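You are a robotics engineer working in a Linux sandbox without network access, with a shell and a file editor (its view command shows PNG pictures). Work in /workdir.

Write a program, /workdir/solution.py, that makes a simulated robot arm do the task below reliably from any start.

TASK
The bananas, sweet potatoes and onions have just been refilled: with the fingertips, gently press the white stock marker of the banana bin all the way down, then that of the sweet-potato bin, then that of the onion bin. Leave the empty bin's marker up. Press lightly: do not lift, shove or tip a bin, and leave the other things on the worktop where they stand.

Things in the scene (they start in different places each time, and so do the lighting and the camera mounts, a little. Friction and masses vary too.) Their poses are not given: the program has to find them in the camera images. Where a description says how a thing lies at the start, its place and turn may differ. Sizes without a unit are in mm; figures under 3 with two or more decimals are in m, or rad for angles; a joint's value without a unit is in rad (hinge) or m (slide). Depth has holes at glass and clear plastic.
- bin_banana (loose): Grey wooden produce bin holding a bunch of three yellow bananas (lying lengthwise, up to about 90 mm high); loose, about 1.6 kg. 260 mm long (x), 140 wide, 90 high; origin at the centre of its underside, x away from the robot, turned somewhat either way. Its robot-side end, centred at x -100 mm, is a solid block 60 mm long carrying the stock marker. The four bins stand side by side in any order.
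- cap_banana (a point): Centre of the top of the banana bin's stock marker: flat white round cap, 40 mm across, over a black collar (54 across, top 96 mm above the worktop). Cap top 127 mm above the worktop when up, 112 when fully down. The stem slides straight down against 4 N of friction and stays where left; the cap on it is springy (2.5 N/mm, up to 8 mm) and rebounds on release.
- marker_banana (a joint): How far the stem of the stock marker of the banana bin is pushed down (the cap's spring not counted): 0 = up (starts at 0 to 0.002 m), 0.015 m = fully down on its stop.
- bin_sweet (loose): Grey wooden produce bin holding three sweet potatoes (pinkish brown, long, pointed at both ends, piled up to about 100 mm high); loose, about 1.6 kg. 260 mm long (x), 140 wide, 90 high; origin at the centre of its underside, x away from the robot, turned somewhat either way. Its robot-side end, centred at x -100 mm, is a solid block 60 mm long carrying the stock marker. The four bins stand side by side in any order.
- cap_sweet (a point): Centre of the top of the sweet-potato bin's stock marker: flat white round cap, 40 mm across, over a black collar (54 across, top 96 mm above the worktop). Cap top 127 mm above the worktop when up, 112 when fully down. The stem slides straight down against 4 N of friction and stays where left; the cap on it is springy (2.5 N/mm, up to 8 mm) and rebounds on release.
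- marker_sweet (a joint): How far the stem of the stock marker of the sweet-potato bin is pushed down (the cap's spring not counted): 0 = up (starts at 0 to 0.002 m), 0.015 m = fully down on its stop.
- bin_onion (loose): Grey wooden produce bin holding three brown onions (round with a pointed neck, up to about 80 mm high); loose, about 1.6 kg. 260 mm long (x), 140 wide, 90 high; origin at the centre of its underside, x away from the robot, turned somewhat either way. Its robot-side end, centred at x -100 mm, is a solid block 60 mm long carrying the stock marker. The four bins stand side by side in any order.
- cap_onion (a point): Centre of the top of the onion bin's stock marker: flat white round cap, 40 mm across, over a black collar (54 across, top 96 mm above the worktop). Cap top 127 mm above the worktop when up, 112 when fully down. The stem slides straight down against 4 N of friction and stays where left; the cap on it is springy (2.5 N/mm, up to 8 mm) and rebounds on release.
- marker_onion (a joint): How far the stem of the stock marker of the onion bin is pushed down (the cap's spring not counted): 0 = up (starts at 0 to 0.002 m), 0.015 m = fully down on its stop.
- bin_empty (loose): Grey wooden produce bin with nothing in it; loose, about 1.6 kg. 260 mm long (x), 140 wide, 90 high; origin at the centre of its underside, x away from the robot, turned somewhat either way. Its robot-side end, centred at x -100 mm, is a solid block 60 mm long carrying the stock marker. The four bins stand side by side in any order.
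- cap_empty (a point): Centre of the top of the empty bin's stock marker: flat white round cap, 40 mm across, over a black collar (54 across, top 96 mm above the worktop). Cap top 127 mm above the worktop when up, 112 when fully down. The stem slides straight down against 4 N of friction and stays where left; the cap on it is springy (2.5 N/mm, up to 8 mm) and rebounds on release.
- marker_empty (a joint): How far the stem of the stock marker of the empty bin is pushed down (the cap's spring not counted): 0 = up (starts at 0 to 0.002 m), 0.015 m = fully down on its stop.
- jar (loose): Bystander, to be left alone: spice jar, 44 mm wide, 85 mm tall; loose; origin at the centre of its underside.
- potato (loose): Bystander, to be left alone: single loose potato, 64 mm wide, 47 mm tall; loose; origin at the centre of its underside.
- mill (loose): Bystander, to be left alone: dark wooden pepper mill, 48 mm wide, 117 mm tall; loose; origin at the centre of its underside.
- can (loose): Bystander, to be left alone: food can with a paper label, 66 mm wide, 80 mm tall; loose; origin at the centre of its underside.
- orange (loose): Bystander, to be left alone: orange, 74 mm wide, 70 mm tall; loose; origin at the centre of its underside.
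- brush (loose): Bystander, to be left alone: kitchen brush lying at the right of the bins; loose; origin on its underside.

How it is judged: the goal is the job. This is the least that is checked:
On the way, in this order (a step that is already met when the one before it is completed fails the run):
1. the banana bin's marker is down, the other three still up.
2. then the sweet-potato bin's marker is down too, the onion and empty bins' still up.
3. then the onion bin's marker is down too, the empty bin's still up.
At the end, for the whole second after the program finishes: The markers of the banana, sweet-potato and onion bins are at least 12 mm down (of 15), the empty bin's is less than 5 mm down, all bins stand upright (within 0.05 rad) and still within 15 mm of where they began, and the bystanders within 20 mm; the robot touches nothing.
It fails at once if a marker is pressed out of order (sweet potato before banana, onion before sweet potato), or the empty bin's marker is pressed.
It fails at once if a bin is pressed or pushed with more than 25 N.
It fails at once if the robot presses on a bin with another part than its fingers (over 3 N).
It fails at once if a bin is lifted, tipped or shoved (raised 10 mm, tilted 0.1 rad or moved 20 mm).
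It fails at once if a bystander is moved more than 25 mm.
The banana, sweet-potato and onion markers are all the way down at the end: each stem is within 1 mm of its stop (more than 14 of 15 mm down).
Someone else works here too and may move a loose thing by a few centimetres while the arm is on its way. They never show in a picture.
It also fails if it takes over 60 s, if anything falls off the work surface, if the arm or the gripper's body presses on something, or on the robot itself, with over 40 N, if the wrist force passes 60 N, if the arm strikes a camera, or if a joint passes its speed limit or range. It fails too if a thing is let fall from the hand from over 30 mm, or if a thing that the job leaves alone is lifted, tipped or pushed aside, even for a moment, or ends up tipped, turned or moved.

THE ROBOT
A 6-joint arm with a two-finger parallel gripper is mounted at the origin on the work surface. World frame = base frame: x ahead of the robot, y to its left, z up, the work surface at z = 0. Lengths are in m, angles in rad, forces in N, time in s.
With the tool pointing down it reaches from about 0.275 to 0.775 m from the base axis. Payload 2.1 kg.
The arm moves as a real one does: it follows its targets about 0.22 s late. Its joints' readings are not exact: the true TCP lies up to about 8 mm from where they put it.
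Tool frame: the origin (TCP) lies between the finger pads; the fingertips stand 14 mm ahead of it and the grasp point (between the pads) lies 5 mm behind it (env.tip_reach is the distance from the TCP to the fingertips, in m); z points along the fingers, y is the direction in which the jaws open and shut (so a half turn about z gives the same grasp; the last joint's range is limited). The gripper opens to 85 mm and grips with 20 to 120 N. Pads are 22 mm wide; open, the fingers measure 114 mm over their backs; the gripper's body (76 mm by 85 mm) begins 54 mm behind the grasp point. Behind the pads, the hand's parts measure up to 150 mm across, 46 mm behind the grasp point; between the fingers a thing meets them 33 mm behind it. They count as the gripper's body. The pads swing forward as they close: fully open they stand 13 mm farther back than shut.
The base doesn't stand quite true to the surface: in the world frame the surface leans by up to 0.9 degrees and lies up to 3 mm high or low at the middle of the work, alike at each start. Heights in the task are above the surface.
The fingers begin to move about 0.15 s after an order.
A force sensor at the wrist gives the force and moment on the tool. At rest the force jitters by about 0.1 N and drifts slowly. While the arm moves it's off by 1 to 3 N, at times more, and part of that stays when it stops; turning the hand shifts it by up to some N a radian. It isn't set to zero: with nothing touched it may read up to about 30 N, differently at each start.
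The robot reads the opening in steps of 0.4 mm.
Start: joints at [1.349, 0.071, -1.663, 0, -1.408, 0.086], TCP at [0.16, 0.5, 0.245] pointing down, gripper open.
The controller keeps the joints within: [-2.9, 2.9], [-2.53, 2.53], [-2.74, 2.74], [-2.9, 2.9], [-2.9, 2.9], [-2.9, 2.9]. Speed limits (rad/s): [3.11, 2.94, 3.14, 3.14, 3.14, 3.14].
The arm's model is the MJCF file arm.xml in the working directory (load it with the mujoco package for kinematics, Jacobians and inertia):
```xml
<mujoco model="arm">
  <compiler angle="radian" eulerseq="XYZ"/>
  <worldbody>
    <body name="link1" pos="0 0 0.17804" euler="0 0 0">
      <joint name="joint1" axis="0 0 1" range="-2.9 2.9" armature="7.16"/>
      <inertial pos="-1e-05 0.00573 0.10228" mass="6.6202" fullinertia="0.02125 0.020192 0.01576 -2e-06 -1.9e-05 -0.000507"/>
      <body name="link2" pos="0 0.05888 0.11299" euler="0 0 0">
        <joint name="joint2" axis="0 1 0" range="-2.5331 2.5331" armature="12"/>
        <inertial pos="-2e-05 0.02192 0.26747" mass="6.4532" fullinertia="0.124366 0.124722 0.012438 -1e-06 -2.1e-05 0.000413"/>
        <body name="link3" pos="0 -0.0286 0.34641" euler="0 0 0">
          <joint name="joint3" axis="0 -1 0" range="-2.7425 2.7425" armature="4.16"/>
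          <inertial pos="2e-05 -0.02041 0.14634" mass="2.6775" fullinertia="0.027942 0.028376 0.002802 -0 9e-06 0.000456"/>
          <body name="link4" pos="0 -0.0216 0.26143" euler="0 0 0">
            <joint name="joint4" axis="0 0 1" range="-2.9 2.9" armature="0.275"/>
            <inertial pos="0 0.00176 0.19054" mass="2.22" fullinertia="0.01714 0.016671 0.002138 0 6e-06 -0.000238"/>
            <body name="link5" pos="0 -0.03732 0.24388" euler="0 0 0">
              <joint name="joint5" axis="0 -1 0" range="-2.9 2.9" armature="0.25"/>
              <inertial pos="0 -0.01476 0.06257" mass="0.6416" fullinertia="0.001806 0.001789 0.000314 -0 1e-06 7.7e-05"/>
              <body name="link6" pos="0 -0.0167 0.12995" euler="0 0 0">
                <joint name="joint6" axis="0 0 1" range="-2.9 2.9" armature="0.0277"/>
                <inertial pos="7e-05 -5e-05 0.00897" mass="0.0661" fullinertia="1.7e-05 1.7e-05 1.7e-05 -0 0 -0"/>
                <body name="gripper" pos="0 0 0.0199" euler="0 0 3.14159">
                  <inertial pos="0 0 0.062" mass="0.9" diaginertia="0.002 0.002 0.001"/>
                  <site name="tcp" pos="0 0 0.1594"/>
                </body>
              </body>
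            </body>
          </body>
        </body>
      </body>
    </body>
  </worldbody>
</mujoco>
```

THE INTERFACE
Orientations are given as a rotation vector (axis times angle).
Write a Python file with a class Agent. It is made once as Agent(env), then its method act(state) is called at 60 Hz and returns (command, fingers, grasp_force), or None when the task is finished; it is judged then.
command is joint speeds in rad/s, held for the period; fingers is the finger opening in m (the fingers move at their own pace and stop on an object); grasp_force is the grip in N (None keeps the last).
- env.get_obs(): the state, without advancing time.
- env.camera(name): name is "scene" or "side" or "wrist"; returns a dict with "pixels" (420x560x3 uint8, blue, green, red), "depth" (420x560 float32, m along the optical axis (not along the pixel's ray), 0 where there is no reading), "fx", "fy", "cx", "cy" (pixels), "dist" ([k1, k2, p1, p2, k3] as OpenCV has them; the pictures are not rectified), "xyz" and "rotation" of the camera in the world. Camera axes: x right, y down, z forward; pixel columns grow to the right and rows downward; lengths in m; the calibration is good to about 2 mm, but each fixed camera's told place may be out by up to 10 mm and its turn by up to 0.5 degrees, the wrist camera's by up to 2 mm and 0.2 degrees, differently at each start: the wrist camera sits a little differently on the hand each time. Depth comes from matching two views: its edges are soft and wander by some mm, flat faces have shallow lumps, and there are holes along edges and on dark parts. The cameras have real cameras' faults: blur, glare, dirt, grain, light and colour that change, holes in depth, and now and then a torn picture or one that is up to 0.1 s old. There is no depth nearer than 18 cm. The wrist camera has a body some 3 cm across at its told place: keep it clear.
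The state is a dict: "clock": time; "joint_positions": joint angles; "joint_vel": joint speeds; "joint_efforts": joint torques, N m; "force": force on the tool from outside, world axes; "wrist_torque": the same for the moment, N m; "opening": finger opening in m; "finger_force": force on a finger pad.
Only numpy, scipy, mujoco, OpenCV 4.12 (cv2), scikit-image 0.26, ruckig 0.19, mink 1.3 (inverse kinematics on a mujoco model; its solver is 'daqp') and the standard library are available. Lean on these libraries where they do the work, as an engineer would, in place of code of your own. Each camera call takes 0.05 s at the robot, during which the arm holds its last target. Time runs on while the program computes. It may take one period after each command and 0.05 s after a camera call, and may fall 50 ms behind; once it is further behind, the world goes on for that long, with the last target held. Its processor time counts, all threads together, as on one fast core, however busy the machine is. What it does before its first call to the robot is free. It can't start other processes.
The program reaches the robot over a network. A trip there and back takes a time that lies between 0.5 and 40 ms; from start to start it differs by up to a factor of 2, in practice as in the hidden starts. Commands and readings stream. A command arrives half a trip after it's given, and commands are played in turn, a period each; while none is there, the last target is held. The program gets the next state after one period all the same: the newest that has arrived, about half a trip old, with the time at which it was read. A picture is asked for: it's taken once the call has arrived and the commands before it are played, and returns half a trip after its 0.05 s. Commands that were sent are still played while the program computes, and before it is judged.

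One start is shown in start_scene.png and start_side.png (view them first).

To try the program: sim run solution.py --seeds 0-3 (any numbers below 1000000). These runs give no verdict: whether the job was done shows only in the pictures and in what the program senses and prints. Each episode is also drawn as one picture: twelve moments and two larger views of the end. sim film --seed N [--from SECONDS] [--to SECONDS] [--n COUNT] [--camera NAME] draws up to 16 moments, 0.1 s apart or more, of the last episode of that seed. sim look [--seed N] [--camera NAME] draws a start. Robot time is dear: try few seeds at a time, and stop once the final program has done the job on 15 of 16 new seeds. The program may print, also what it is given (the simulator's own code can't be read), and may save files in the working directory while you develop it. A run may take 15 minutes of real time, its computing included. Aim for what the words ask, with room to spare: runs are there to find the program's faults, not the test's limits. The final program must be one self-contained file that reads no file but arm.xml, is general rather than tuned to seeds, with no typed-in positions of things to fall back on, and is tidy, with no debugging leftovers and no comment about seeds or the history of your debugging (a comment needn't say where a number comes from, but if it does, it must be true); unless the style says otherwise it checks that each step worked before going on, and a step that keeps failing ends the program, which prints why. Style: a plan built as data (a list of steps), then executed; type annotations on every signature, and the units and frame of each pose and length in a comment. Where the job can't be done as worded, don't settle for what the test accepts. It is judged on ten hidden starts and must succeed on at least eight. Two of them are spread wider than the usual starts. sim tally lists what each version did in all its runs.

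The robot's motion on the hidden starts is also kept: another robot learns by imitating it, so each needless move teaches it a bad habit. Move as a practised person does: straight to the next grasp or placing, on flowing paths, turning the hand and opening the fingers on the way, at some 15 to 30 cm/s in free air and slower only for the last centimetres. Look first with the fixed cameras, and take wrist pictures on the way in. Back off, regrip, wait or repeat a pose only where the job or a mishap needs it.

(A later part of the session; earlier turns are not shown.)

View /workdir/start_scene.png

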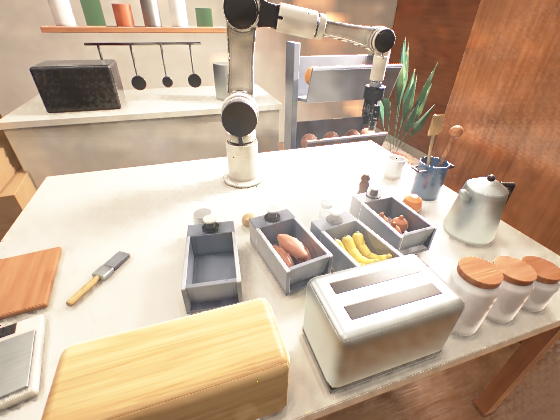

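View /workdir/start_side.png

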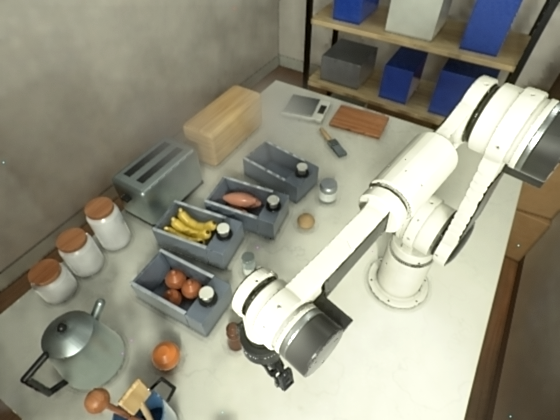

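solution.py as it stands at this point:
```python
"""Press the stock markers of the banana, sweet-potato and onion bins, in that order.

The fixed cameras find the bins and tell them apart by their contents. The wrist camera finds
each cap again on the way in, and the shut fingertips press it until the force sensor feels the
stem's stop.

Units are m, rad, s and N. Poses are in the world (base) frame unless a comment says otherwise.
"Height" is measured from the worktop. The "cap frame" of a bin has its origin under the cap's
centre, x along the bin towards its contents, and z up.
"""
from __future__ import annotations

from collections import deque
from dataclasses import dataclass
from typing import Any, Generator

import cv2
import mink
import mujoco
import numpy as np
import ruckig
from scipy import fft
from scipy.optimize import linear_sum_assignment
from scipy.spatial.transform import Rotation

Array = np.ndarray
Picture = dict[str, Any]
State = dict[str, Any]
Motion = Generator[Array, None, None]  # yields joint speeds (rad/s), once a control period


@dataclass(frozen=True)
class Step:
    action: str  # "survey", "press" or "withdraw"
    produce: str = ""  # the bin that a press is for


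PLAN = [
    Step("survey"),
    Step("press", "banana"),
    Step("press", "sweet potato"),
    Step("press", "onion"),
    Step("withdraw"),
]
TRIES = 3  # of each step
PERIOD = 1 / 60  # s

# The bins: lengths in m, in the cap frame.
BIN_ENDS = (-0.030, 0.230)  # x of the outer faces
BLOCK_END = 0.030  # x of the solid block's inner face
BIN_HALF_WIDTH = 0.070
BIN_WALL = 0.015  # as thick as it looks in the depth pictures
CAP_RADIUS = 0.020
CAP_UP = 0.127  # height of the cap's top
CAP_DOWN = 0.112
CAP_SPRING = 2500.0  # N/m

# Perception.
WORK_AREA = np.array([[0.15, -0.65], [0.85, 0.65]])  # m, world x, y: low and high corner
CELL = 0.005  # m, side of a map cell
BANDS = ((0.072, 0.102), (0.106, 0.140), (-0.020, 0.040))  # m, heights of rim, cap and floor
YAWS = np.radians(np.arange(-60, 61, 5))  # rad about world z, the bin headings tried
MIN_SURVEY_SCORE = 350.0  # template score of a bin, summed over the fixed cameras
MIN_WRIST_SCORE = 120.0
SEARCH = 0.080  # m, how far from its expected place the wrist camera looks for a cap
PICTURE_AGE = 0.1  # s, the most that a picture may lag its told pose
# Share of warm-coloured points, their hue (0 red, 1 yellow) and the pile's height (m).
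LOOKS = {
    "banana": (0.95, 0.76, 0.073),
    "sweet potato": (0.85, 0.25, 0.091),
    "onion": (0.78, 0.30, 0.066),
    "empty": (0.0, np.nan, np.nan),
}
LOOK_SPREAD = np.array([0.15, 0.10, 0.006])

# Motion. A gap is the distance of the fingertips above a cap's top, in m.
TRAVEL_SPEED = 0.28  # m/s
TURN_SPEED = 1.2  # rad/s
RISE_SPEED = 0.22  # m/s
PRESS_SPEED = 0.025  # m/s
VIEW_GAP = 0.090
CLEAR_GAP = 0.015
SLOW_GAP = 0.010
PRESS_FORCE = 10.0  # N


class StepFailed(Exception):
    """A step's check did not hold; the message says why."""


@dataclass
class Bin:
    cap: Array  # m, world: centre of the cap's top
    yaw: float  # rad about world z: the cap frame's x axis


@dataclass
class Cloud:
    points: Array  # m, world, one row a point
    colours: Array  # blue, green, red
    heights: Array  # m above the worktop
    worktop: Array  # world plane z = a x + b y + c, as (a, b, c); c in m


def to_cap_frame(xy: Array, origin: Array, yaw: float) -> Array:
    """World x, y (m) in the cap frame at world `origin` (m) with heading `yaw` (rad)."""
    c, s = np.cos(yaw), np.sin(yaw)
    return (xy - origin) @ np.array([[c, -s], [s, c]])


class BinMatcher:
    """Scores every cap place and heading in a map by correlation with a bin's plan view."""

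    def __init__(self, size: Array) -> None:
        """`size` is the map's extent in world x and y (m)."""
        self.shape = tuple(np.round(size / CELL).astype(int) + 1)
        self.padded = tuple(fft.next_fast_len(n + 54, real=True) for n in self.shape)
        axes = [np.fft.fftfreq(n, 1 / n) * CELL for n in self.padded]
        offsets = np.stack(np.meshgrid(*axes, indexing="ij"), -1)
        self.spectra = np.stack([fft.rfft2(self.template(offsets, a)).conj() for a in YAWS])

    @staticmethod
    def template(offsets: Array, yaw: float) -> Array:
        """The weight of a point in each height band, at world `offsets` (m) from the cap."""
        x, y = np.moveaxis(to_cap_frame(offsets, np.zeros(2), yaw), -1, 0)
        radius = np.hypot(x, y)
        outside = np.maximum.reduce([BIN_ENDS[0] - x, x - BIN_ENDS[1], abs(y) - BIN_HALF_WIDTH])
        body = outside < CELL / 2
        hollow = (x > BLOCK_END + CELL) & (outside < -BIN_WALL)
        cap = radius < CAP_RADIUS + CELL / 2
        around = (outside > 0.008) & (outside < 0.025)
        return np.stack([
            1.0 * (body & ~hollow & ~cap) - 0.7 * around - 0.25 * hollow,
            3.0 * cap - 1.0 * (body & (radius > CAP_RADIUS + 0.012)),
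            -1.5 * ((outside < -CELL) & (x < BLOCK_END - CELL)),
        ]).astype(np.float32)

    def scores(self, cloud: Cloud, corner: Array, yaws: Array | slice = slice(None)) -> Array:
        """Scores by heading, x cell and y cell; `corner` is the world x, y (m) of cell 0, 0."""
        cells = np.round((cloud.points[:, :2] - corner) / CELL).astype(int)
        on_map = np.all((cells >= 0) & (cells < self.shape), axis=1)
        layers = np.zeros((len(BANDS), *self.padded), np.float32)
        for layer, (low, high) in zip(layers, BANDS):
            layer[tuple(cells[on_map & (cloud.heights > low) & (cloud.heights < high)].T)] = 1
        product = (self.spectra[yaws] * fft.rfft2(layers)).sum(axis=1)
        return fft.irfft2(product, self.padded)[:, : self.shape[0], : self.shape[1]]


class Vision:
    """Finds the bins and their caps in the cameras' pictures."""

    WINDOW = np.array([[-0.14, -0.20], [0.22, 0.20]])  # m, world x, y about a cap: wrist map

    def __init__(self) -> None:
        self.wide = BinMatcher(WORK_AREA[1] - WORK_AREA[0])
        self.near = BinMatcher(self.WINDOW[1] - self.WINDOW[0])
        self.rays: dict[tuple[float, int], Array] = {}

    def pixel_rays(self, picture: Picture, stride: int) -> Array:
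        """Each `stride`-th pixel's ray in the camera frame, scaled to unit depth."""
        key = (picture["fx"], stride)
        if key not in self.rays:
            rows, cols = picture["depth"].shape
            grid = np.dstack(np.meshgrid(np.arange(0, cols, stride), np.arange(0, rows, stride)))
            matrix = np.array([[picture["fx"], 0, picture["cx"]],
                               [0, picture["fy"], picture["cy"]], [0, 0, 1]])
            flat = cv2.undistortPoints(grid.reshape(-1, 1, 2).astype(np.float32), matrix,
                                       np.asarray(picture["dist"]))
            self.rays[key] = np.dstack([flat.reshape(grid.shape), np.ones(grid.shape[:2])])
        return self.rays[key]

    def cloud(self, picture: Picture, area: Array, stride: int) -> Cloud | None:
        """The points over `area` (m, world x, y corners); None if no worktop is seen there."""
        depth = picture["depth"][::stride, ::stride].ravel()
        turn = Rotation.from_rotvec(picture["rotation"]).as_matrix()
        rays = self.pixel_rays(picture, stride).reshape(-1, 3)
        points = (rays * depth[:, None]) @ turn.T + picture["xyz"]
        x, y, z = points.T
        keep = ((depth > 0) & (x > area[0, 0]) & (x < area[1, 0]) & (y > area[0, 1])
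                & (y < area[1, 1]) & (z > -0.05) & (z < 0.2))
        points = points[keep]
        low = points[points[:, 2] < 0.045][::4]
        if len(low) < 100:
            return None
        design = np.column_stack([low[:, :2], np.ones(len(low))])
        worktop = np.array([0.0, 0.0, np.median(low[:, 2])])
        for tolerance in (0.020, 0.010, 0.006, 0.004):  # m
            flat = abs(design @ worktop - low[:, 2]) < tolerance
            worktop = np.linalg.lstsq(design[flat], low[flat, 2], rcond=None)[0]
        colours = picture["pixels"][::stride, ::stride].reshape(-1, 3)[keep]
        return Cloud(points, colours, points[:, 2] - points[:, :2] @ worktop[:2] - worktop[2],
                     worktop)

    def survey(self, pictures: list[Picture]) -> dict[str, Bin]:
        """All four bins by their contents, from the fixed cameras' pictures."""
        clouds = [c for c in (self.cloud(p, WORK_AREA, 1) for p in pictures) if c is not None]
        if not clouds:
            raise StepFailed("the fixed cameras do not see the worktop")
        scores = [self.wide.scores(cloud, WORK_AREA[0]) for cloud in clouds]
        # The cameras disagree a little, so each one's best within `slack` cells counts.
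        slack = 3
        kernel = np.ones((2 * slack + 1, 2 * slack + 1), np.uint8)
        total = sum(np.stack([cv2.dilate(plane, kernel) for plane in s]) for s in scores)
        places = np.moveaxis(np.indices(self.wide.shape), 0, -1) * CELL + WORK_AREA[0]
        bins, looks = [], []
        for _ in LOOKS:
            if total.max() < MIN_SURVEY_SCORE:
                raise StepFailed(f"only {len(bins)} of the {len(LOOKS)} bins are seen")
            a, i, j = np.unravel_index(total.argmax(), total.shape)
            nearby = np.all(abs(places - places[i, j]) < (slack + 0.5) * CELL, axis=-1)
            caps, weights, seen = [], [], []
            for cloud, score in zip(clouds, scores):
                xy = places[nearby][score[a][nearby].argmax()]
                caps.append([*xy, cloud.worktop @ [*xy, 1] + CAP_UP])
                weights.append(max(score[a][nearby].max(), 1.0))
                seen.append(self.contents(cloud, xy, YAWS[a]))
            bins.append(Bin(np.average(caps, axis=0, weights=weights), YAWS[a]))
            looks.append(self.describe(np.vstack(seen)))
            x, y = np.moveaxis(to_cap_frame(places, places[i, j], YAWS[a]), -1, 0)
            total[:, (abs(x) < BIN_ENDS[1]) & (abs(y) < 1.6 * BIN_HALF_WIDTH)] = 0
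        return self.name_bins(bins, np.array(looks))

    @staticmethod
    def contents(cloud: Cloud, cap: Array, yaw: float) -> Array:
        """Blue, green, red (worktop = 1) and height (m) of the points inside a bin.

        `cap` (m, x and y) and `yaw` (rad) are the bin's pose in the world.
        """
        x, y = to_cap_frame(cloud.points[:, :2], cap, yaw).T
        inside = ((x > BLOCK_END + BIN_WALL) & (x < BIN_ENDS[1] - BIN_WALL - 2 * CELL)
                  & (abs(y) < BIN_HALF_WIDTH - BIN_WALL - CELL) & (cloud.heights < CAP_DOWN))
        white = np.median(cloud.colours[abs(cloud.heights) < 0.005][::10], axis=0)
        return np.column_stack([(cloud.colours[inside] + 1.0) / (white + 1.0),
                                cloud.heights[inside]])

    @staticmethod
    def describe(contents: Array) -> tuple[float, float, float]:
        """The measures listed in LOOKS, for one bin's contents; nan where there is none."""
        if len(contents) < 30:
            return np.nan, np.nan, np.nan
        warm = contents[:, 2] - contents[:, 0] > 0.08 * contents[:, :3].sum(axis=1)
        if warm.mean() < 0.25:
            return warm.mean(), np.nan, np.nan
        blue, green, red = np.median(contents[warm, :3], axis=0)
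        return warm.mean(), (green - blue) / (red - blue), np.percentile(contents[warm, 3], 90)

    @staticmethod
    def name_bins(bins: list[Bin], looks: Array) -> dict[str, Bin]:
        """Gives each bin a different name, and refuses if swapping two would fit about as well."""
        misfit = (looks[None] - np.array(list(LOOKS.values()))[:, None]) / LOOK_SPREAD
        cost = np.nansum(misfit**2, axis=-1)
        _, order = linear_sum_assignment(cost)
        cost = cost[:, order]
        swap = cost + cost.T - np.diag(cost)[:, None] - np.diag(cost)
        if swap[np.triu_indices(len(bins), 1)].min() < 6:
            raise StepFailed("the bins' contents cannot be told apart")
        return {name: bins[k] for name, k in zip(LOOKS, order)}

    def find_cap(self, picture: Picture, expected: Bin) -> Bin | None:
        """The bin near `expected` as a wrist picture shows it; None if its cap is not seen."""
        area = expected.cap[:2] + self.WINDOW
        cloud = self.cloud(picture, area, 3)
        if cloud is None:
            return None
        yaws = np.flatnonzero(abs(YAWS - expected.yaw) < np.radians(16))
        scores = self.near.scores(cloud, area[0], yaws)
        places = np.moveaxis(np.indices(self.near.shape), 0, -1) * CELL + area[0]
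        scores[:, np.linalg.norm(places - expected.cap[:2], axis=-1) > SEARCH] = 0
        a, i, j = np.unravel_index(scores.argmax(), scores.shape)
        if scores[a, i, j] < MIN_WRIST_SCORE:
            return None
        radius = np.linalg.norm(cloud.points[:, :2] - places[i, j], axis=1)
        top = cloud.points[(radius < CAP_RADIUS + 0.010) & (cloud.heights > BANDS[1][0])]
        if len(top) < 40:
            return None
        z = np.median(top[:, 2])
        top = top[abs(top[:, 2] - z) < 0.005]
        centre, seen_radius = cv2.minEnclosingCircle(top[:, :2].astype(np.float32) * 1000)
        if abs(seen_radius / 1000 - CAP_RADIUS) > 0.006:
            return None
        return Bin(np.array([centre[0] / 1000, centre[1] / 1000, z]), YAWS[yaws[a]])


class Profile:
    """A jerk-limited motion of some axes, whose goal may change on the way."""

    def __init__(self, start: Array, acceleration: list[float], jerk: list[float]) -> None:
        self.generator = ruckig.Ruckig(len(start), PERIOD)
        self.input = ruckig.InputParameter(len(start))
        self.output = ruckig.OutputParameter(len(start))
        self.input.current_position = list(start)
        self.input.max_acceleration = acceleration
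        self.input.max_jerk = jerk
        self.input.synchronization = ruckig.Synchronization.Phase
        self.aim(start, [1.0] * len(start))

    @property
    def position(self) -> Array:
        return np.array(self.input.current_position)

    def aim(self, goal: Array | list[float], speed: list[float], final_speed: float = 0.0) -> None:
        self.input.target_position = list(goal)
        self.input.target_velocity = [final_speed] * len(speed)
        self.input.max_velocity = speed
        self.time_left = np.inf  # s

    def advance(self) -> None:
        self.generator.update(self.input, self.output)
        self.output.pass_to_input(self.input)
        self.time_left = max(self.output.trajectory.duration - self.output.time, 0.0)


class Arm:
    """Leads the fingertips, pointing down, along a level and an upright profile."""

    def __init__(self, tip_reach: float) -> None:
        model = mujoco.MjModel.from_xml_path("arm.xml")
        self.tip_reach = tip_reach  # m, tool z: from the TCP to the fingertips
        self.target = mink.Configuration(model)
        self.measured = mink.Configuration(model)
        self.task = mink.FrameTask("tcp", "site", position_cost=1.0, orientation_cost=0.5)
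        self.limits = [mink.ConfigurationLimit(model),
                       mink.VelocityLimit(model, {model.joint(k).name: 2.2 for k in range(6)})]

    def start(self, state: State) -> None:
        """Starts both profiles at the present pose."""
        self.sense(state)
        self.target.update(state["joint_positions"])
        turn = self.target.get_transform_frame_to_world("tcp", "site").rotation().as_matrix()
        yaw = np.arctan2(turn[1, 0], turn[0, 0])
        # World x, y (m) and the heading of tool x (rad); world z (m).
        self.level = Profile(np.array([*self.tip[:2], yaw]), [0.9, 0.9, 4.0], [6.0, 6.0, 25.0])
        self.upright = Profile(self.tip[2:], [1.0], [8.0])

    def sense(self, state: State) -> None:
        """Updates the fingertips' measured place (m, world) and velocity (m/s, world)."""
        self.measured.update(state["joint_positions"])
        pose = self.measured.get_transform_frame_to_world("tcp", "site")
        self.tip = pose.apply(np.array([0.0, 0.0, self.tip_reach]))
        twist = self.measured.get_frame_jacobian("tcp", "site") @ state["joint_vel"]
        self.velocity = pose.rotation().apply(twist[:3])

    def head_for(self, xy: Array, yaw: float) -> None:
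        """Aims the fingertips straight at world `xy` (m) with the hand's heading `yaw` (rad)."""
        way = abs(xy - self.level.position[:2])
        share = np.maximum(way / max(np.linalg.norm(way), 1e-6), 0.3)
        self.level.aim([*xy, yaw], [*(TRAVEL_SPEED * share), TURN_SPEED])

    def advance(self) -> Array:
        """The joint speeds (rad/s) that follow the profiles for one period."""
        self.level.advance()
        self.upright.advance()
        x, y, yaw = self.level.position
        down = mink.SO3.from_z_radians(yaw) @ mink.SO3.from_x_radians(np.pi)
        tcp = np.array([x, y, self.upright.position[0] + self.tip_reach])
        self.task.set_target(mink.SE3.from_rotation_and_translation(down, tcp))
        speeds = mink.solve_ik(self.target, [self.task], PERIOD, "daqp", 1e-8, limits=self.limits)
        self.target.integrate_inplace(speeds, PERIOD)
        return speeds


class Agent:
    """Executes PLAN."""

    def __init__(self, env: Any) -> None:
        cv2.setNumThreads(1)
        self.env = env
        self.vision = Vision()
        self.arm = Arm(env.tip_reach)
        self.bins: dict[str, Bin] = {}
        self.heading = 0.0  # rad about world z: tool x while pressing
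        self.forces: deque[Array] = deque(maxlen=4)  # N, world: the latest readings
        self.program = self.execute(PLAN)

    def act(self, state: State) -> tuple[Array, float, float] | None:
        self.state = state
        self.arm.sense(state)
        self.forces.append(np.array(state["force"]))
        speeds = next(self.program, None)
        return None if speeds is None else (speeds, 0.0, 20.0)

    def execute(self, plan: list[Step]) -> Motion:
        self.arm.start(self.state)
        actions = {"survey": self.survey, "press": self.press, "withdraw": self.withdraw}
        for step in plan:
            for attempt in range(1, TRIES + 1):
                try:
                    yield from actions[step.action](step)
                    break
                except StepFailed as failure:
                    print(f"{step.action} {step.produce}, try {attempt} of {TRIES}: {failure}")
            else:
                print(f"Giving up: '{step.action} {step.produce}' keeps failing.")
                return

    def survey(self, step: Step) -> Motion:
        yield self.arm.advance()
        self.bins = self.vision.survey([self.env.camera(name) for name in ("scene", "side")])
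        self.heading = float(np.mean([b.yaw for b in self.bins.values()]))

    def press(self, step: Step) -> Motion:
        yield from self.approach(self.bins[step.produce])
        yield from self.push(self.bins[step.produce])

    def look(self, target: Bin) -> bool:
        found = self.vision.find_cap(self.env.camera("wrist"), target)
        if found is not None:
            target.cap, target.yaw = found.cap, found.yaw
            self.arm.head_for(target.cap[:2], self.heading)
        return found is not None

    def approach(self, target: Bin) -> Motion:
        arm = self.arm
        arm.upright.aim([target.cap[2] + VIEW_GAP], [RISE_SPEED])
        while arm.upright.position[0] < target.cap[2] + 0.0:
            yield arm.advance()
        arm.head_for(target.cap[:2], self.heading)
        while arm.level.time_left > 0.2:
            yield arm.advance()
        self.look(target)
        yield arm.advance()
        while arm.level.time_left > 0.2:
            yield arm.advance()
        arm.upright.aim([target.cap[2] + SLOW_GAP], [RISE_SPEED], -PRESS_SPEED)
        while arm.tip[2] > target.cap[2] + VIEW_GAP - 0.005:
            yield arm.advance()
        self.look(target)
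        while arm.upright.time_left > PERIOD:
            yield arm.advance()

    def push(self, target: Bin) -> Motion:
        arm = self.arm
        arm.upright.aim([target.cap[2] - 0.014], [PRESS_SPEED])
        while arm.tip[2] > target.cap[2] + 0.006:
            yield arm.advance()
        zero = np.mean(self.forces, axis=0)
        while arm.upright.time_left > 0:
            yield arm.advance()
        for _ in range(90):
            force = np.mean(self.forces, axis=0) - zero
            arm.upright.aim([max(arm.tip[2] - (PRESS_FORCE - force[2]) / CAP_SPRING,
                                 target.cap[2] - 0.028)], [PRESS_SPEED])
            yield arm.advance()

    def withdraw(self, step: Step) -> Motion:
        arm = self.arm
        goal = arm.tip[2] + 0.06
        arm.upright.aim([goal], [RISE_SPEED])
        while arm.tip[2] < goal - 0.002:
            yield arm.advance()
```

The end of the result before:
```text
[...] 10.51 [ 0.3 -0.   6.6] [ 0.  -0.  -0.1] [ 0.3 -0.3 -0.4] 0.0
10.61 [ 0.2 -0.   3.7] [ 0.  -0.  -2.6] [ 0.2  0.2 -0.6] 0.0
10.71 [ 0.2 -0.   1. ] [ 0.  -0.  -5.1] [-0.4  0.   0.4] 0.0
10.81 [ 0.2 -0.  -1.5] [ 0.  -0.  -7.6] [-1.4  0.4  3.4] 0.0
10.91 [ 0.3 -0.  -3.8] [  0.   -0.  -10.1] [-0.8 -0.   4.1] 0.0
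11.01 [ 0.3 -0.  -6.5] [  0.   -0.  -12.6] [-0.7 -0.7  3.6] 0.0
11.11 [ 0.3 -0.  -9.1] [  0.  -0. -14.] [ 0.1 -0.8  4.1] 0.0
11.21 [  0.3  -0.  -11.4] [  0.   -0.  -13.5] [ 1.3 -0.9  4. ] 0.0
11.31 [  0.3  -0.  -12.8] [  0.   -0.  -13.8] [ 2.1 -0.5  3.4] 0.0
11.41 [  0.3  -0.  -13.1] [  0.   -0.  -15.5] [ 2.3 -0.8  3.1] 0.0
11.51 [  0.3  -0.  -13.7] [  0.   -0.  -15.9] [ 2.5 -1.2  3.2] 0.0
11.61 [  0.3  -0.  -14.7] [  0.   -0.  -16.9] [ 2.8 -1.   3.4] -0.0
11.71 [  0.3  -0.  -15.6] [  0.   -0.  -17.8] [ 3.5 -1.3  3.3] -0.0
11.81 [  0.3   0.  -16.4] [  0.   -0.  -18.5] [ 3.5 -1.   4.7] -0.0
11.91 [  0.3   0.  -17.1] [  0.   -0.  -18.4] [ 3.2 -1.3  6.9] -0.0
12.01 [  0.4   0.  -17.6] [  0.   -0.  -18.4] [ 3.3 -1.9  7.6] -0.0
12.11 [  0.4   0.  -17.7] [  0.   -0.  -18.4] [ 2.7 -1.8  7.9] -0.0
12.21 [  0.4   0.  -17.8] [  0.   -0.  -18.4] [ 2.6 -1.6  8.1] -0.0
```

```bash
cd /workdir; cat > t3.py <<'E'
import pickle,glob,numpy as np,cv2,solution as S
v=S.Vision()
for f in sorted(glob.glob('logs/*.pkl')):
    log,pics=pickle.load(open(f,'rb'))
    bins=v.survey([p[4] for p in pics[:2]])
    t=np.array([l['clock'] for l in log]); tip=np.array([l['tip'] for l in log]); F=np.array([l['force'] for l in log])
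    for n,c,tp,vel,p in pics[2:]:
        k=min(bins,key=lambda k:np.linalg.norm(bins[k].cap[:2]-tp[:2])); e=bins[k]
        area=e.cap[:2]+v.WINDOW; cl=v.cloud(p,area,3)
        yaws=np.flatnonzero(abs(S.YAWS-e.yaw)<.36); sc=v.near.scores(cl,area[0],yaws)
        a,i,j=np.unravel_index(sc.argmax(),sc.shape); xy=np.array([i,j])*S.CELL+area[0]
        r=v.find_cap(p,e)
        x,y=S.to_cap_frame(cl.points[:,:2],xy,S.YAWS[yaws[a]]).T
        blk=cl.points[(abs(x)<.022)&(abs(y)>.033)&(abs(y)<.06),2]
        w=(t>c)&(t<c+3.6); m=np.flatnonzero(w)[tip[w,2].argmin()]
        z0=F[w&(t<t[m])&(tip[:,2]>r.cap[2]+.003)&(tip[:,2]<r.cap[2]+.012),2].mean()
        stop=tip[m,2]+(F[m-5:m,2].mean()-z0)/2500
        print(k[:5],round(sc.max()),'tmpl-circle',((xy-r.cap[:2])*1e3).round(1),'nblk',len(blk),'stop err: cap %.1f block %.1f table %.1f'%tuple(1e3*(np.array([r.cap[2]-.015,np.median(blk)+.022,cl.worktop@[*xy,1]+.112])-stop)))
E
python t3.py
```

```text
banan 527 tmpl-circle [-3.9  0.1] nblk 358 stop err: cap -1.2 block -0.1 table -0.0
banan 529 tmpl-circle [-2.9 -0.1] nblk 344 stop err: cap -1.3 block -0.0 table -0.1
sweet 520 tmpl-circle [-1.4  0.1] nblk 313 stop err: cap -0.4 block 0.5 table 0.6
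sweet 518 tmpl-circle [-2.   0.2] nblk 334 stop err: cap -0.6 block 0.0 table 3.1
onion 554 tmpl-circle [0.6 2.2] nblk 371 stop err: cap -2.3 block -0.3 table 0.8
onion 545 tmpl-circle [0.4 2.8] nblk 335 stop err: cap -2.0 block -0.2 table 4.5
banan 496 tmpl-circle [-3.3 -1.1] nblk 395 stop err: cap -2.1 block -0.9 table -0.9
banan 517 tmpl-circle [-2.9 -0.8] nblk 398 stop err: cap -1.9 block -0.9 table -1.0
sweet 506 tmpl-circle [-2.8 -3.8] nblk 377 stop err: cap -1.8 block -0.9 table -1.1
sweet 481 tmpl-circle [-2.7 -3.1] nblk 391 stop err: cap -1.3 block -0.7 table -1.0
onion 560 tmpl-circle [-1.6  0.9] nblk 344 stop err: cap -0.8 block -0.0 table -0.4
onion 573 tmpl-circle [-1.3  0.6] nblk 398 stop err: cap -1.3 block -0.5 table -0.9
```

```bash
cd /workdir; cat > edit.py <<'E'
s=open('solution.py').read()
def rep(a,b):
    global s
    assert s.count(a)==1,a
    s=s.replace(a,b)
rep('''CAP_RADIUS = 0.020
CAP_UP = 0.127  # height of the cap's top
CAP_DOWN = 0.112
''','''BIN_HEIGHT = 0.090
CAP_RADIUS = 0.020
CAP_UP = 0.127  # height of the cap's top
STROKE = 0.015  # from there down to the stem's stop
''')
rep("(cloud.heights < CAP_DOWN))","(cloud.heights < CAP_UP))")
rep("MIN_WRIST_SCORE = 120.0","MIN_WRIST_SCORE = 200.0  # and in one wrist picture")
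rep('PICTURE_AGE = 0.1  # s, the most that a picture may lag its told pose\n','')
rep('''LOOK_SPREAD = np.array([0.15, 0.10, 0.006])
''','''LOOK_SPREAD = np.array([0.15, 0.10, 0.006])  # how much each of the three may vary
MIN_NAMING_MARGIN = 6.0  # squared spreads by which swapping two names must fit worse
''')
rep(".min() < 6:",".min() < MIN_NAMING_MARGIN:")
a=s.index("# Motion. A gap"); b=s.index("class StepFailed")
s=s[:a]+'''# Motion. A gap is the distance of the fingertips above a raised cap's top.
TRAVEL_SPEED = 0.28  # m/s
TURN_SPEED = 1.3  # rad/s
RISE_SPEED = 0.22  # m/s
PRESS_SPEED = 0.028  # m/s
VIEW_GAP = 0.090  # m, on the way between caps: the wrist camera has depth on them from here
LAST_LOOK_GAP = 0.076  # m, not much lower the fingers begin to hide the cap
SLOW_GAP = 0.008  # m, the fingertips go at PRESS_SPEED below this
LEAVE_GAP = 0.040  # m, at the end
LOOK_DISTANCES = (0.12, 0.06)  # m, level, from the cap: first wrist picture, and its spare
STAND_BACK = 0.050  # m, against the hand's heading: a search is made from there
CURVE_TIME = 0.42  # s, the descent begins this long before the level travel ends

# Pressing: forces on the fingertips in N, along world z unless sideways.
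TOUCH_FORCE = 2.0
SEATED_FORCE = 8.0  # twice the stem's friction, so only its stop can bear it
AIM_FORCE = 11.5  # aimed for, so that SEATED_FORCE is passed without creeping up on it
MAX_SIDE_FORCE = 8.0
PRESS_TIMEOUT = 4.0  # s


'''+s[b:]
rep("    cap: Array  # m, world: centre of the cap's top\n","    cap: Array  # m, world: centre of the cap's top when the marker is up\n")
rep('''        self.padded = tuple(fft.next_fast_len(n + 54, real=True) for n in self.shape)
''','''        reach = round((BIN_ENDS[1] + 0.040) / CELL)  # cells, from the cap to the template's edge
        self.padded = tuple(fft.next_fast_len(n + reach, real=True) for n in self.shape)
''')
a=s.index("        radius = np.linalg.norm(cloud.points[:, :2] - places"); b=s.index("class Profile")
s=s[:a]+'''        xy, yaw = places[i, j], YAWS[yaws[a]]
        # The block's top beside the collar gives the height, wherever the marker stands.
        x, y = to_cap_frame(cloud.points[:, :2], xy, yaw).T
        block = ((abs(x) < CAP_RADIUS) & (abs(y) > 0.033) & (abs(y) < BIN_HALF_WIDTH - 0.010)
                 & (abs(cloud.heights - BIN_HEIGHT) < 0.015))
        if block.sum() < 40:
            return None
        block_top = np.median(cloud.points[block, 2])
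        # The cap's outline sharpens the place, unless glare or the fingers leave too little of it.
        top = cloud.points[(np.hypot(x, y) < CAP_RADIUS + 0.010)
                           & (cloud.points[:, 2] > block_top + 0.018)]
        if len(top) >= 40:
            top = top[top[:, 2] > np.median(top[:, 2]) - 0.004]
            centre, radius = cv2.minEnclosingCircle(1000 * top[:, :2].astype(np.float32))  # mm
            if abs(radius / 1000 - CAP_RADIUS) < 0.003:
                xy = np.array(centre) / 1000
        return Bin(np.array([*xy, block_top - BIN_HEIGHT + CAP_UP]), yaw)


'''+s[b:]
rep("np.radians(16)","np.radians(21)")
rep('''    def __init__(self, start: Array, acceleration: list[float], jerk: list[float]) -> None:
''','''    def __init__(self, start: Array, acceleration: list[float], jerk: list[float]) -> None:
        """`start` is in m or rad, axis by axis; the limits are in those units per s^2 and s^3."""
''')
rep('''    def aim(self, goal: Array | list[float], speed: list[float], final_speed: float = 0.0) -> None:
        self.input.target_position = list(goal)
        self.input.target_velocity = [final_speed] * len(speed)
''','''    def aim(self, goal: Array | list[float], speed: list[float]) -> None:
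        """Comes to rest at `goal` (m or rad), no faster than `speed` (m/s or rad/s)."""
        self.input.target_position = list(goal)
''')
rep('''    def position(self) -> Array:
''','''    def position(self) -> Array:
        """Where the axes are commanded to be now (m or rad)."""
''')
rep('''    def advance(self) -> Array:
        """The joint''','''    def go_to_z(self, z: float, speed: float) -> None:
        """Aims the fingertips at world `z` (m), no faster than `speed` (m/s)."""
        self.upright.aim([z], [speed])

    def advance(self) -> Array:
        """The joint''')
a=s.index("class Agent")
s=s[:a]+'''class Agent:
    """Executes PLAN, one control period a call."""

    def __init__(self, env: Any) -> None:
        cv2.setNumThreads(1)
        self.env = env
        self.vision = Vision()
        self.arm = Arm(env.tip_reach)
        self.state: State = {}
        self.bins: dict[str, Bin] = {}
        self.heading = 0.0  # rad about world z: tool x, which puts the camera over the bins
        self.forces: deque[Array] = deque(maxlen=10)  # N, world: the latest readings
        self.program = self.execute(PLAN)

    def act(self, state: State) -> tuple[Array, float, float] | None:
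        self.state = state
        self.arm.sense(state)
        self.forces.append(np.array(state["force"]))
        speeds = next(self.program, None)
        return None if speeds is None else (speeds, 0.0, 20.0)  # fingers shut, lightest grip

    def execute(self, plan: list[Step]) -> Motion:
        """Runs the steps in turn. One that fails TRIES times ends the run, clear of the bins."""
        self.arm.start(self.state)
        actions = {"survey": self.survey, "press": self.press, "withdraw": self.withdraw}
        for step in plan:
            name = f"{step.action} {step.produce}".strip()
            for attempt in range(1, TRIES + 1):
                try:
                    yield from actions[step.action](step, attempt)
                    break
                except StepFailed as failure:
                    print(f"{name}: try {attempt} of {TRIES} failed: {failure}")
            else:
                print(f"Giving up, as the step '{name}' keeps failing.")
                if step.action == "press":
                    yield from self.rise_clear()
                return

    def move_until(self, done: Callable[[], bool], timeout: float = 8.0) -> Motion:
        """Follows the profiles until `done`, for at most `timeout` (s)."""
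        deadline = self.state["clock"] + timeout
        while not done():
            if self.state["clock"] > deadline:
                raise StepFailed("the arm did not get where it was sent")
            yield self.arm.advance()

    def survey(self, step: Step, attempt: int) -> Motion:
        """Finds and names the bins with the fixed cameras."""
        if attempt > 1:
            resume = self.state["clock"] + 0.3  # s, for a passing camera fault to clear
            yield from self.move_until(lambda: self.state["clock"] > resume)
        self.bins = self.vision.survey([self.env.camera(name) for name in ("scene", "side")])
        self.heading = float(np.mean([b.yaw for b in self.bins.values()]))

    def press(self, step: Step, attempt: int) -> Motion:
        """Goes to a bin's marker and presses it onto its stop."""
        target = self.bins[step.produce]
        yield from self.lift_off(target)
        if attempt > 1:
            yield from self.search(target)
        yield from self.approach(target)
        yield from self.push(target)

    def withdraw(self, step: Step, attempt: int) -> Motion:
        """Leaves the last cap, and checks that the fingertips are well above it."""
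        yield from self.rise_clear()
        if self.arm.tip[2] < max(b.cap[2] for b in self.bins.values()) + LEAVE_GAP / 2:
            raise StepFailed("the fingertips are still near the caps")

    def rise_clear(self) -> Motion:
        arm = self.arm
        yield from self.ease_off()
        z = max(b.cap[2] for b in self.bins.values()) + LEAVE_GAP  # m, world
        arm.go_to_z(max(z, arm.upright.position[0]), RISE_SPEED)
        while max(arm.upright.time_left, arm.level.time_left) > 0 or abs(arm.velocity[2]) > 0.02:
            yield arm.advance()

    def ease_off(self) -> Motion:
        """Unloads a cap slowly: a sharp reversal of the joints would drag it sideways."""
        arm = self.arm
        if arm.tip[2] < max(b.cap[2] for b in self.bins.values()):
            unloaded = arm.tip[2] + SEATED_FORCE / CAP_SPRING  # m, world z
            arm.go_to_z(unloaded + STROKE, PRESS_SPEED)
            while arm.upright.position[0] < unloaded:
                yield arm.advance()

    def lift_off(self, target: Bin) -> Motion:
        """Starts up to the viewing height, and returns once level travel is safe."""
        arm = self.arm
        yield from self.ease_off()
        arm.go_to_z(max(target.cap[2] + VIEW_GAP, arm.upright.position[0]), RISE_SPEED)
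        yield from self.move_until(lambda: arm.upright.position[0] > target.cap[2])

    def look(self, target: Bin) -> bool:
        """Corrects `target` from a wrist picture; False if the picture does not show it."""
        found = self.vision.find_cap(self.env.camera("wrist"), target)
        if found is None:
            return False
        if self.arm.velocity[2] < -0.02:
            # A late picture taken on the way down shows things too low, the unsafe side.
            found.cap[2] = max(found.cap[2], target.cap[2])
        target.cap, target.yaw = found.cap, found.yaw
        return True

    def search(self, target: Bin) -> Motion:
        """Looks for a lost cap from a standstill, where the fingers cannot hide it."""
        arm = self.arm
        ahead = np.array([np.cos(self.heading), np.sin(self.heading)])
        arm.head_for(target.cap[:2] - STAND_BACK * ahead, self.heading)
        yield from self.move_until(lambda: max(arm.level.time_left, arm.upright.time_left) == 0
                                   and np.linalg.norm(arm.velocity) < 0.02)
        if not (self.look(target) or self.look(target)):
            raise StepFailed("the wrist camera does not find the bin")

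    def approach(self, target: Bin) -> Motion:
        """Curves down to SLOW_GAP over the cap, taking wrist pictures on the way."""
        arm = self.arm
        arm.head_for(target.cap[:2], self.heading)
        distances = list(LOOK_DISTANCES)
        descending = False
        while not descending or arm.tip[2] > target.cap[2] + LAST_LOOK_GAP:
            near = distances and np.linalg.norm(arm.tip[:2] - target.cap[:2]) < distances[0]
            high = arm.tip[2] > target.cap[2] + LAST_LOOK_GAP
            if near and high:
                distances.pop(0)
                if self.look(target):
                    distances.clear()
                    arm.head_for(target.cap[:2], self.heading)
            elif high and arm.level.time_left < CURVE_TIME:
                descending = True
                arm.go_to_z(target.cap[2] + SLOW_GAP, RISE_SPEED)
            yield arm.advance()
        # The last picture catches a bin that was moved while the arm was on its way.
        if not (self.look(target) or self.look(target)):
            raise StepFailed("the cap is not under the fingers")
        if np.linalg.norm(target.cap[:2] - arm.level.position[:2]) > 0.002:
            arm.head_for(target.cap[:2], self.heading)
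        arm.go_to_z(target.cap[2] + SLOW_GAP, RISE_SPEED)
        yield from self.move_until(lambda: arm.upright.time_left < 0.09
                                   and arm.level.time_left < 0.25)
        if self.state["opening"] > 0.004:
            raise StepFailed("the fingers are not shut")

    def push(self, target: Bin) -> Motion:
        """Presses until the stem's stop bears SEATED_FORCE, and checks that it was the stop."""
        arm = self.arm
        stop = target.cap[2] - STROKE  # m, world z of the unloaded cap's top on the stop
        goal = stop - 0.003
        arm.go_to_z(goal, PRESS_SPEED)
        yield from self.move_until(lambda: arm.tip[2] < target.cap[2] + 0.004)
        zero = np.mean(self.forces, axis=0)
        touched = arm.tip[2]  # m, world z at which the fingertips were last free
        deadline = self.state["clock"] + PRESS_TIMEOUT
        while (force := np.mean(list(self.forces)[-4:], axis=0) - zero)[2] < SEATED_FORCE:
            if force[2] < TOUCH_FORCE:
                touched = arm.tip[2]
            if touched < stop - 0.006:
                raise StepFailed("the fingertips missed the cap")
            if np.linalg.norm(force[:2]) > MAX_SIDE_FORCE:
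                raise StepFailed("the fingertips push the bin sideways")
            if self.state["clock"] > deadline:
                raise StepFailed("the stem's stop was not felt in time")
            # The arm follows late, so it is only sent as far on as the cap's spring can take.
            goal = min(goal, arm.tip[2] - (AIM_FORCE - force[2]) / CAP_SPRING)
            arm.go_to_z(goal, PRESS_SPEED)
            yield arm.advance()
        full_stroke = touched - arm.tip[2] > STROKE - 0.0005
        at_seen_stop = arm.tip[2] < stop - 0.001
        if not (full_stroke or at_seen_stop):
            raise StepFailed("the marker resists before its stop")
'''
rep("from typing import Any, Generator","from typing import Any, Callable, Generator")
open('solution.py','w').write(s)
E
python edit.py; mkdir -p old; mv logs/* old/
cat > rep.py <<'E'
import pickle,sys,glob,numpy as np,solution as S
v=S.Vision()
for f in sys.argv[1:]:
    log,pics=pickle.load(open(f,'rb'))
    g=lambda k:np.array([l[k] for l in log]); t=g('clock'); F=g('force'); tip=g('tip')
    bins=v.survey([p[4] for p in pics[:2]]); print(f,'T %.1f'%t[-1],'order',[k[:3] for k in sorted(bins,key=lambda k:-bins[k].cap[1])],'minr %.3f'%np.hypot(*tip[:,:2].T).min())
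    for k in ('banana','sweet potato','onion'):
        cap=log[-1]['caps'][k]; s=f'  {k[:5]} looks:'
        for n,c,tp,vel,p in pics[2:]:
            if n!='wrist': continue
            i=np.searchsorted(t,c); nxt=np.flatnonzero((t>c)&(tip[:,2]<cap[2]-.008))
            if len(nxt)==0 or np.linalg.norm(tip[nxt[0],:2]-cap[:2])>.06: continue
            r=v.find_cap(p,bins[k])
            s+=f' [d{np.linalg.norm(tp[:2]-cap[:2])*1e3:.0f} g{(tp[2]-cap[2])*1e3:.0f} '+('NONE' if r is None else str(((r.cap-cap)*1e3).round().astype(int)))+']'
        w=np.flatnonzero((np.linalg.norm(tip[:,:2]-cap[:2],axis=1)<.015)&(tip[:,2]<cap[2]+.012))
        if len(w)==0: print(s,'NO PRESS'); continue
        m=w[tip[w,2].argmin()]; gap=tip[:,2]-cap[2]; pre=w[w<m]
        z0=F[pre[gap[pre]>.003]].mean(0); f_=F-z0; sm=np.apply_along_axis(lambda x:np.convolve(x,np.ones(3)/3,'same'),0,f_)
        pl=f_[pre[(gap[pre]<-.005)&(gap[pre]>-.012)],2].mean()
        free=pre[sm[pre,2]<2][-1]; low=w[gap[w]<-.003]
        print(s,'surv',((bins[k].cap-cap)*1e3).round().astype(int),f'| touch {gap[free]*1e3:.1f} plateau {pl:.1f} low {gap[m]*1e3:.1f} Fz {sm[w,2].max():.1f} side {np.linalg.norm(sm[low,:2],axis=1).max():.1f} off {np.linalg.norm(tip[m,:2]-cap[:2])*1e3:.1f}')
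E
cat solution.py logtail.py > dev.py && sim run dev.py --seeds 2-5; python rep.py logs/*; python an.py $(ls logs/* | head -2) >/dev/null
```

View /workdir/plot.png

```text
seed 2: ran (14.54 s, 0.09 s of it while the program computed)
  peaks (forces smoothed over 0.04 s; joint_speed as a share of its limit): {'wrist_N': 10.12, 'joint_speed': 0.26}
  printed:
    logs/r1799216848398516687.pkl
seed 3: ran (15.53 s, 0.09 s of it while the program computed)
  peaks (forces smoothed over 0.04 s; joint_speed as a share of its limit): {'wrist_N': 10.33, 'joint_speed': 0.28}
  printed:
    logs/r1799216849355133126.pkl
seed 4: ran (15.33 s, 0.09 s of it while the program computed)
  peaks (forces smoothed over 0.04 s; joint_speed as a share of its limit): {'wrist_N': 10.7, 'joint_speed': 0.29}
  printed:
    logs/r1799216849615042526.pkl
seed 5: ran (14.1 s, 0.09 s of it while the program computed)
  peaks (forces smoothed over 0.04 s; joint_speed as a share of its limit): {'wrist_N': 10.19, 'joint_speed': 0.19}
  printed:
    logs/r1799216848460464472.pkl
seed 2 drawn, picture: /workdir/pics/film_14_2.png
seed 3 drawn, picture: /workdir/pics/film_14_3.png
seed 4 drawn, picture: /workdir/pics/film_14_4.png
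seed 5 drawn, picture: /workdir/pics/film_14_5.png
4 run
logs/r1799216848398516687.pkl T 13.2 order ['oni', 'swe', 'ban', 'emp'] minr 0.353
  banan looks: [d126 g104 [-1  1  0]] [d9 g75 [0 0 0]] surv [-1  7 -6] | touch -0.5 plateau 3.9 low -17.4 Fz 9.4 side 4.4 off 1.2
  sweet looks: [d117 g85 [1 0 0]] [d19 g75 [0 0 0]] surv [ 5 -1 -5] | touch -0.2 plateau 4.1 low -17.9 Fz 9.5 side 4.4 off 1.2
  onion looks: [d116 g87 [0 0 0]] [d7 g75 [ 0  0 -1]] surv [ 8  2 -4] | touch -1.1 plateau 3.8 low -18.1 Fz 9.4 side 4.3 off 0.6
logs/r1799216848460464472.pkl T 12.8 order ['ban', 'emp', 'swe', 'oni'] minr 0.479
  banan looks: [d117 g105 [-2  1  0]] [d7 g75 [0 0 0]] surv [-4 -8 -1] | touch 0.2 plateau 4.4 low -17.7 Fz 9.8 side 3.6 off 1.5
  sweet looks: [d121 g90 [-1  1  0]] [d14 g75 [0 0 0]] surv [-9  2 -1] | touch -0.1 plateau 3.6 low -18.0 Fz 10.1 side 4.3 off 1.2
  onion looks: [d114 g88 [-1  1  0]] [d2 g74 [0 0 0]] surv [-7 -4 -1] | touch -0.8 plateau 3.9 low -17.5 Fz 9.6 side 4.7 off 1.2
logs/r1799216849355133126.pkl T 14.2 order ['oni', 'swe', 'ban', 'emp'] minr 0.323
  banan looks: [d117 g103 [-1  2  0]] [d3 g73 [0 0 0]] surv [-7 -4 -3] | touch -1.9 plateau 3.8 low -19.0 Fz 9.7 side 4.0 off 0.4
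  sweet looks: [d116 g85 [ 1 -1  0]] [d5 g75 [ 0  0 -1]] surv [-4  2 -5] | touch -3.0 plateau 3.8 low -20.2 Fz 9.9 side 4.5 off 1.7
  onion looks: [d119 g85 [0 0 0]] [d19 g75 [ 0  0 -1]] surv [-2 -2 -6] | touch -2.3 plateau 4.2 low -20.0 Fz 9.7 side 3.5 off 0.7
logs/r1799216849615042526.pkl T 14.0 order ['oni', 'swe', 'emp', 'ban'] minr 0.308
  banan looks: [d114 g105 [0 2 0]] [d3 g75 [0 0 0]] surv [-10  -6  -1] | touch 1.3 plateau 3.6 low -16.8 Fz 10.3 side 4.4 off 1.3
  sweet looks: [d121 g88 [ 1 -1  0]] [d19 g75 [ 0  0 -1]] surv [-9 -3 -3] | touch 0.6 plateau 4.1 low -17.2 Fz 9.4 side 4.0 off 1.9
  onion looks: [d123 g76 [0 0 0]] [d17 g75 [ 0  0 -1]] surv [-4 -4 -3] | touch 0.8 plateau 3.8 low -17.2 Fz 9.8 side 5.1 off 0.9
```

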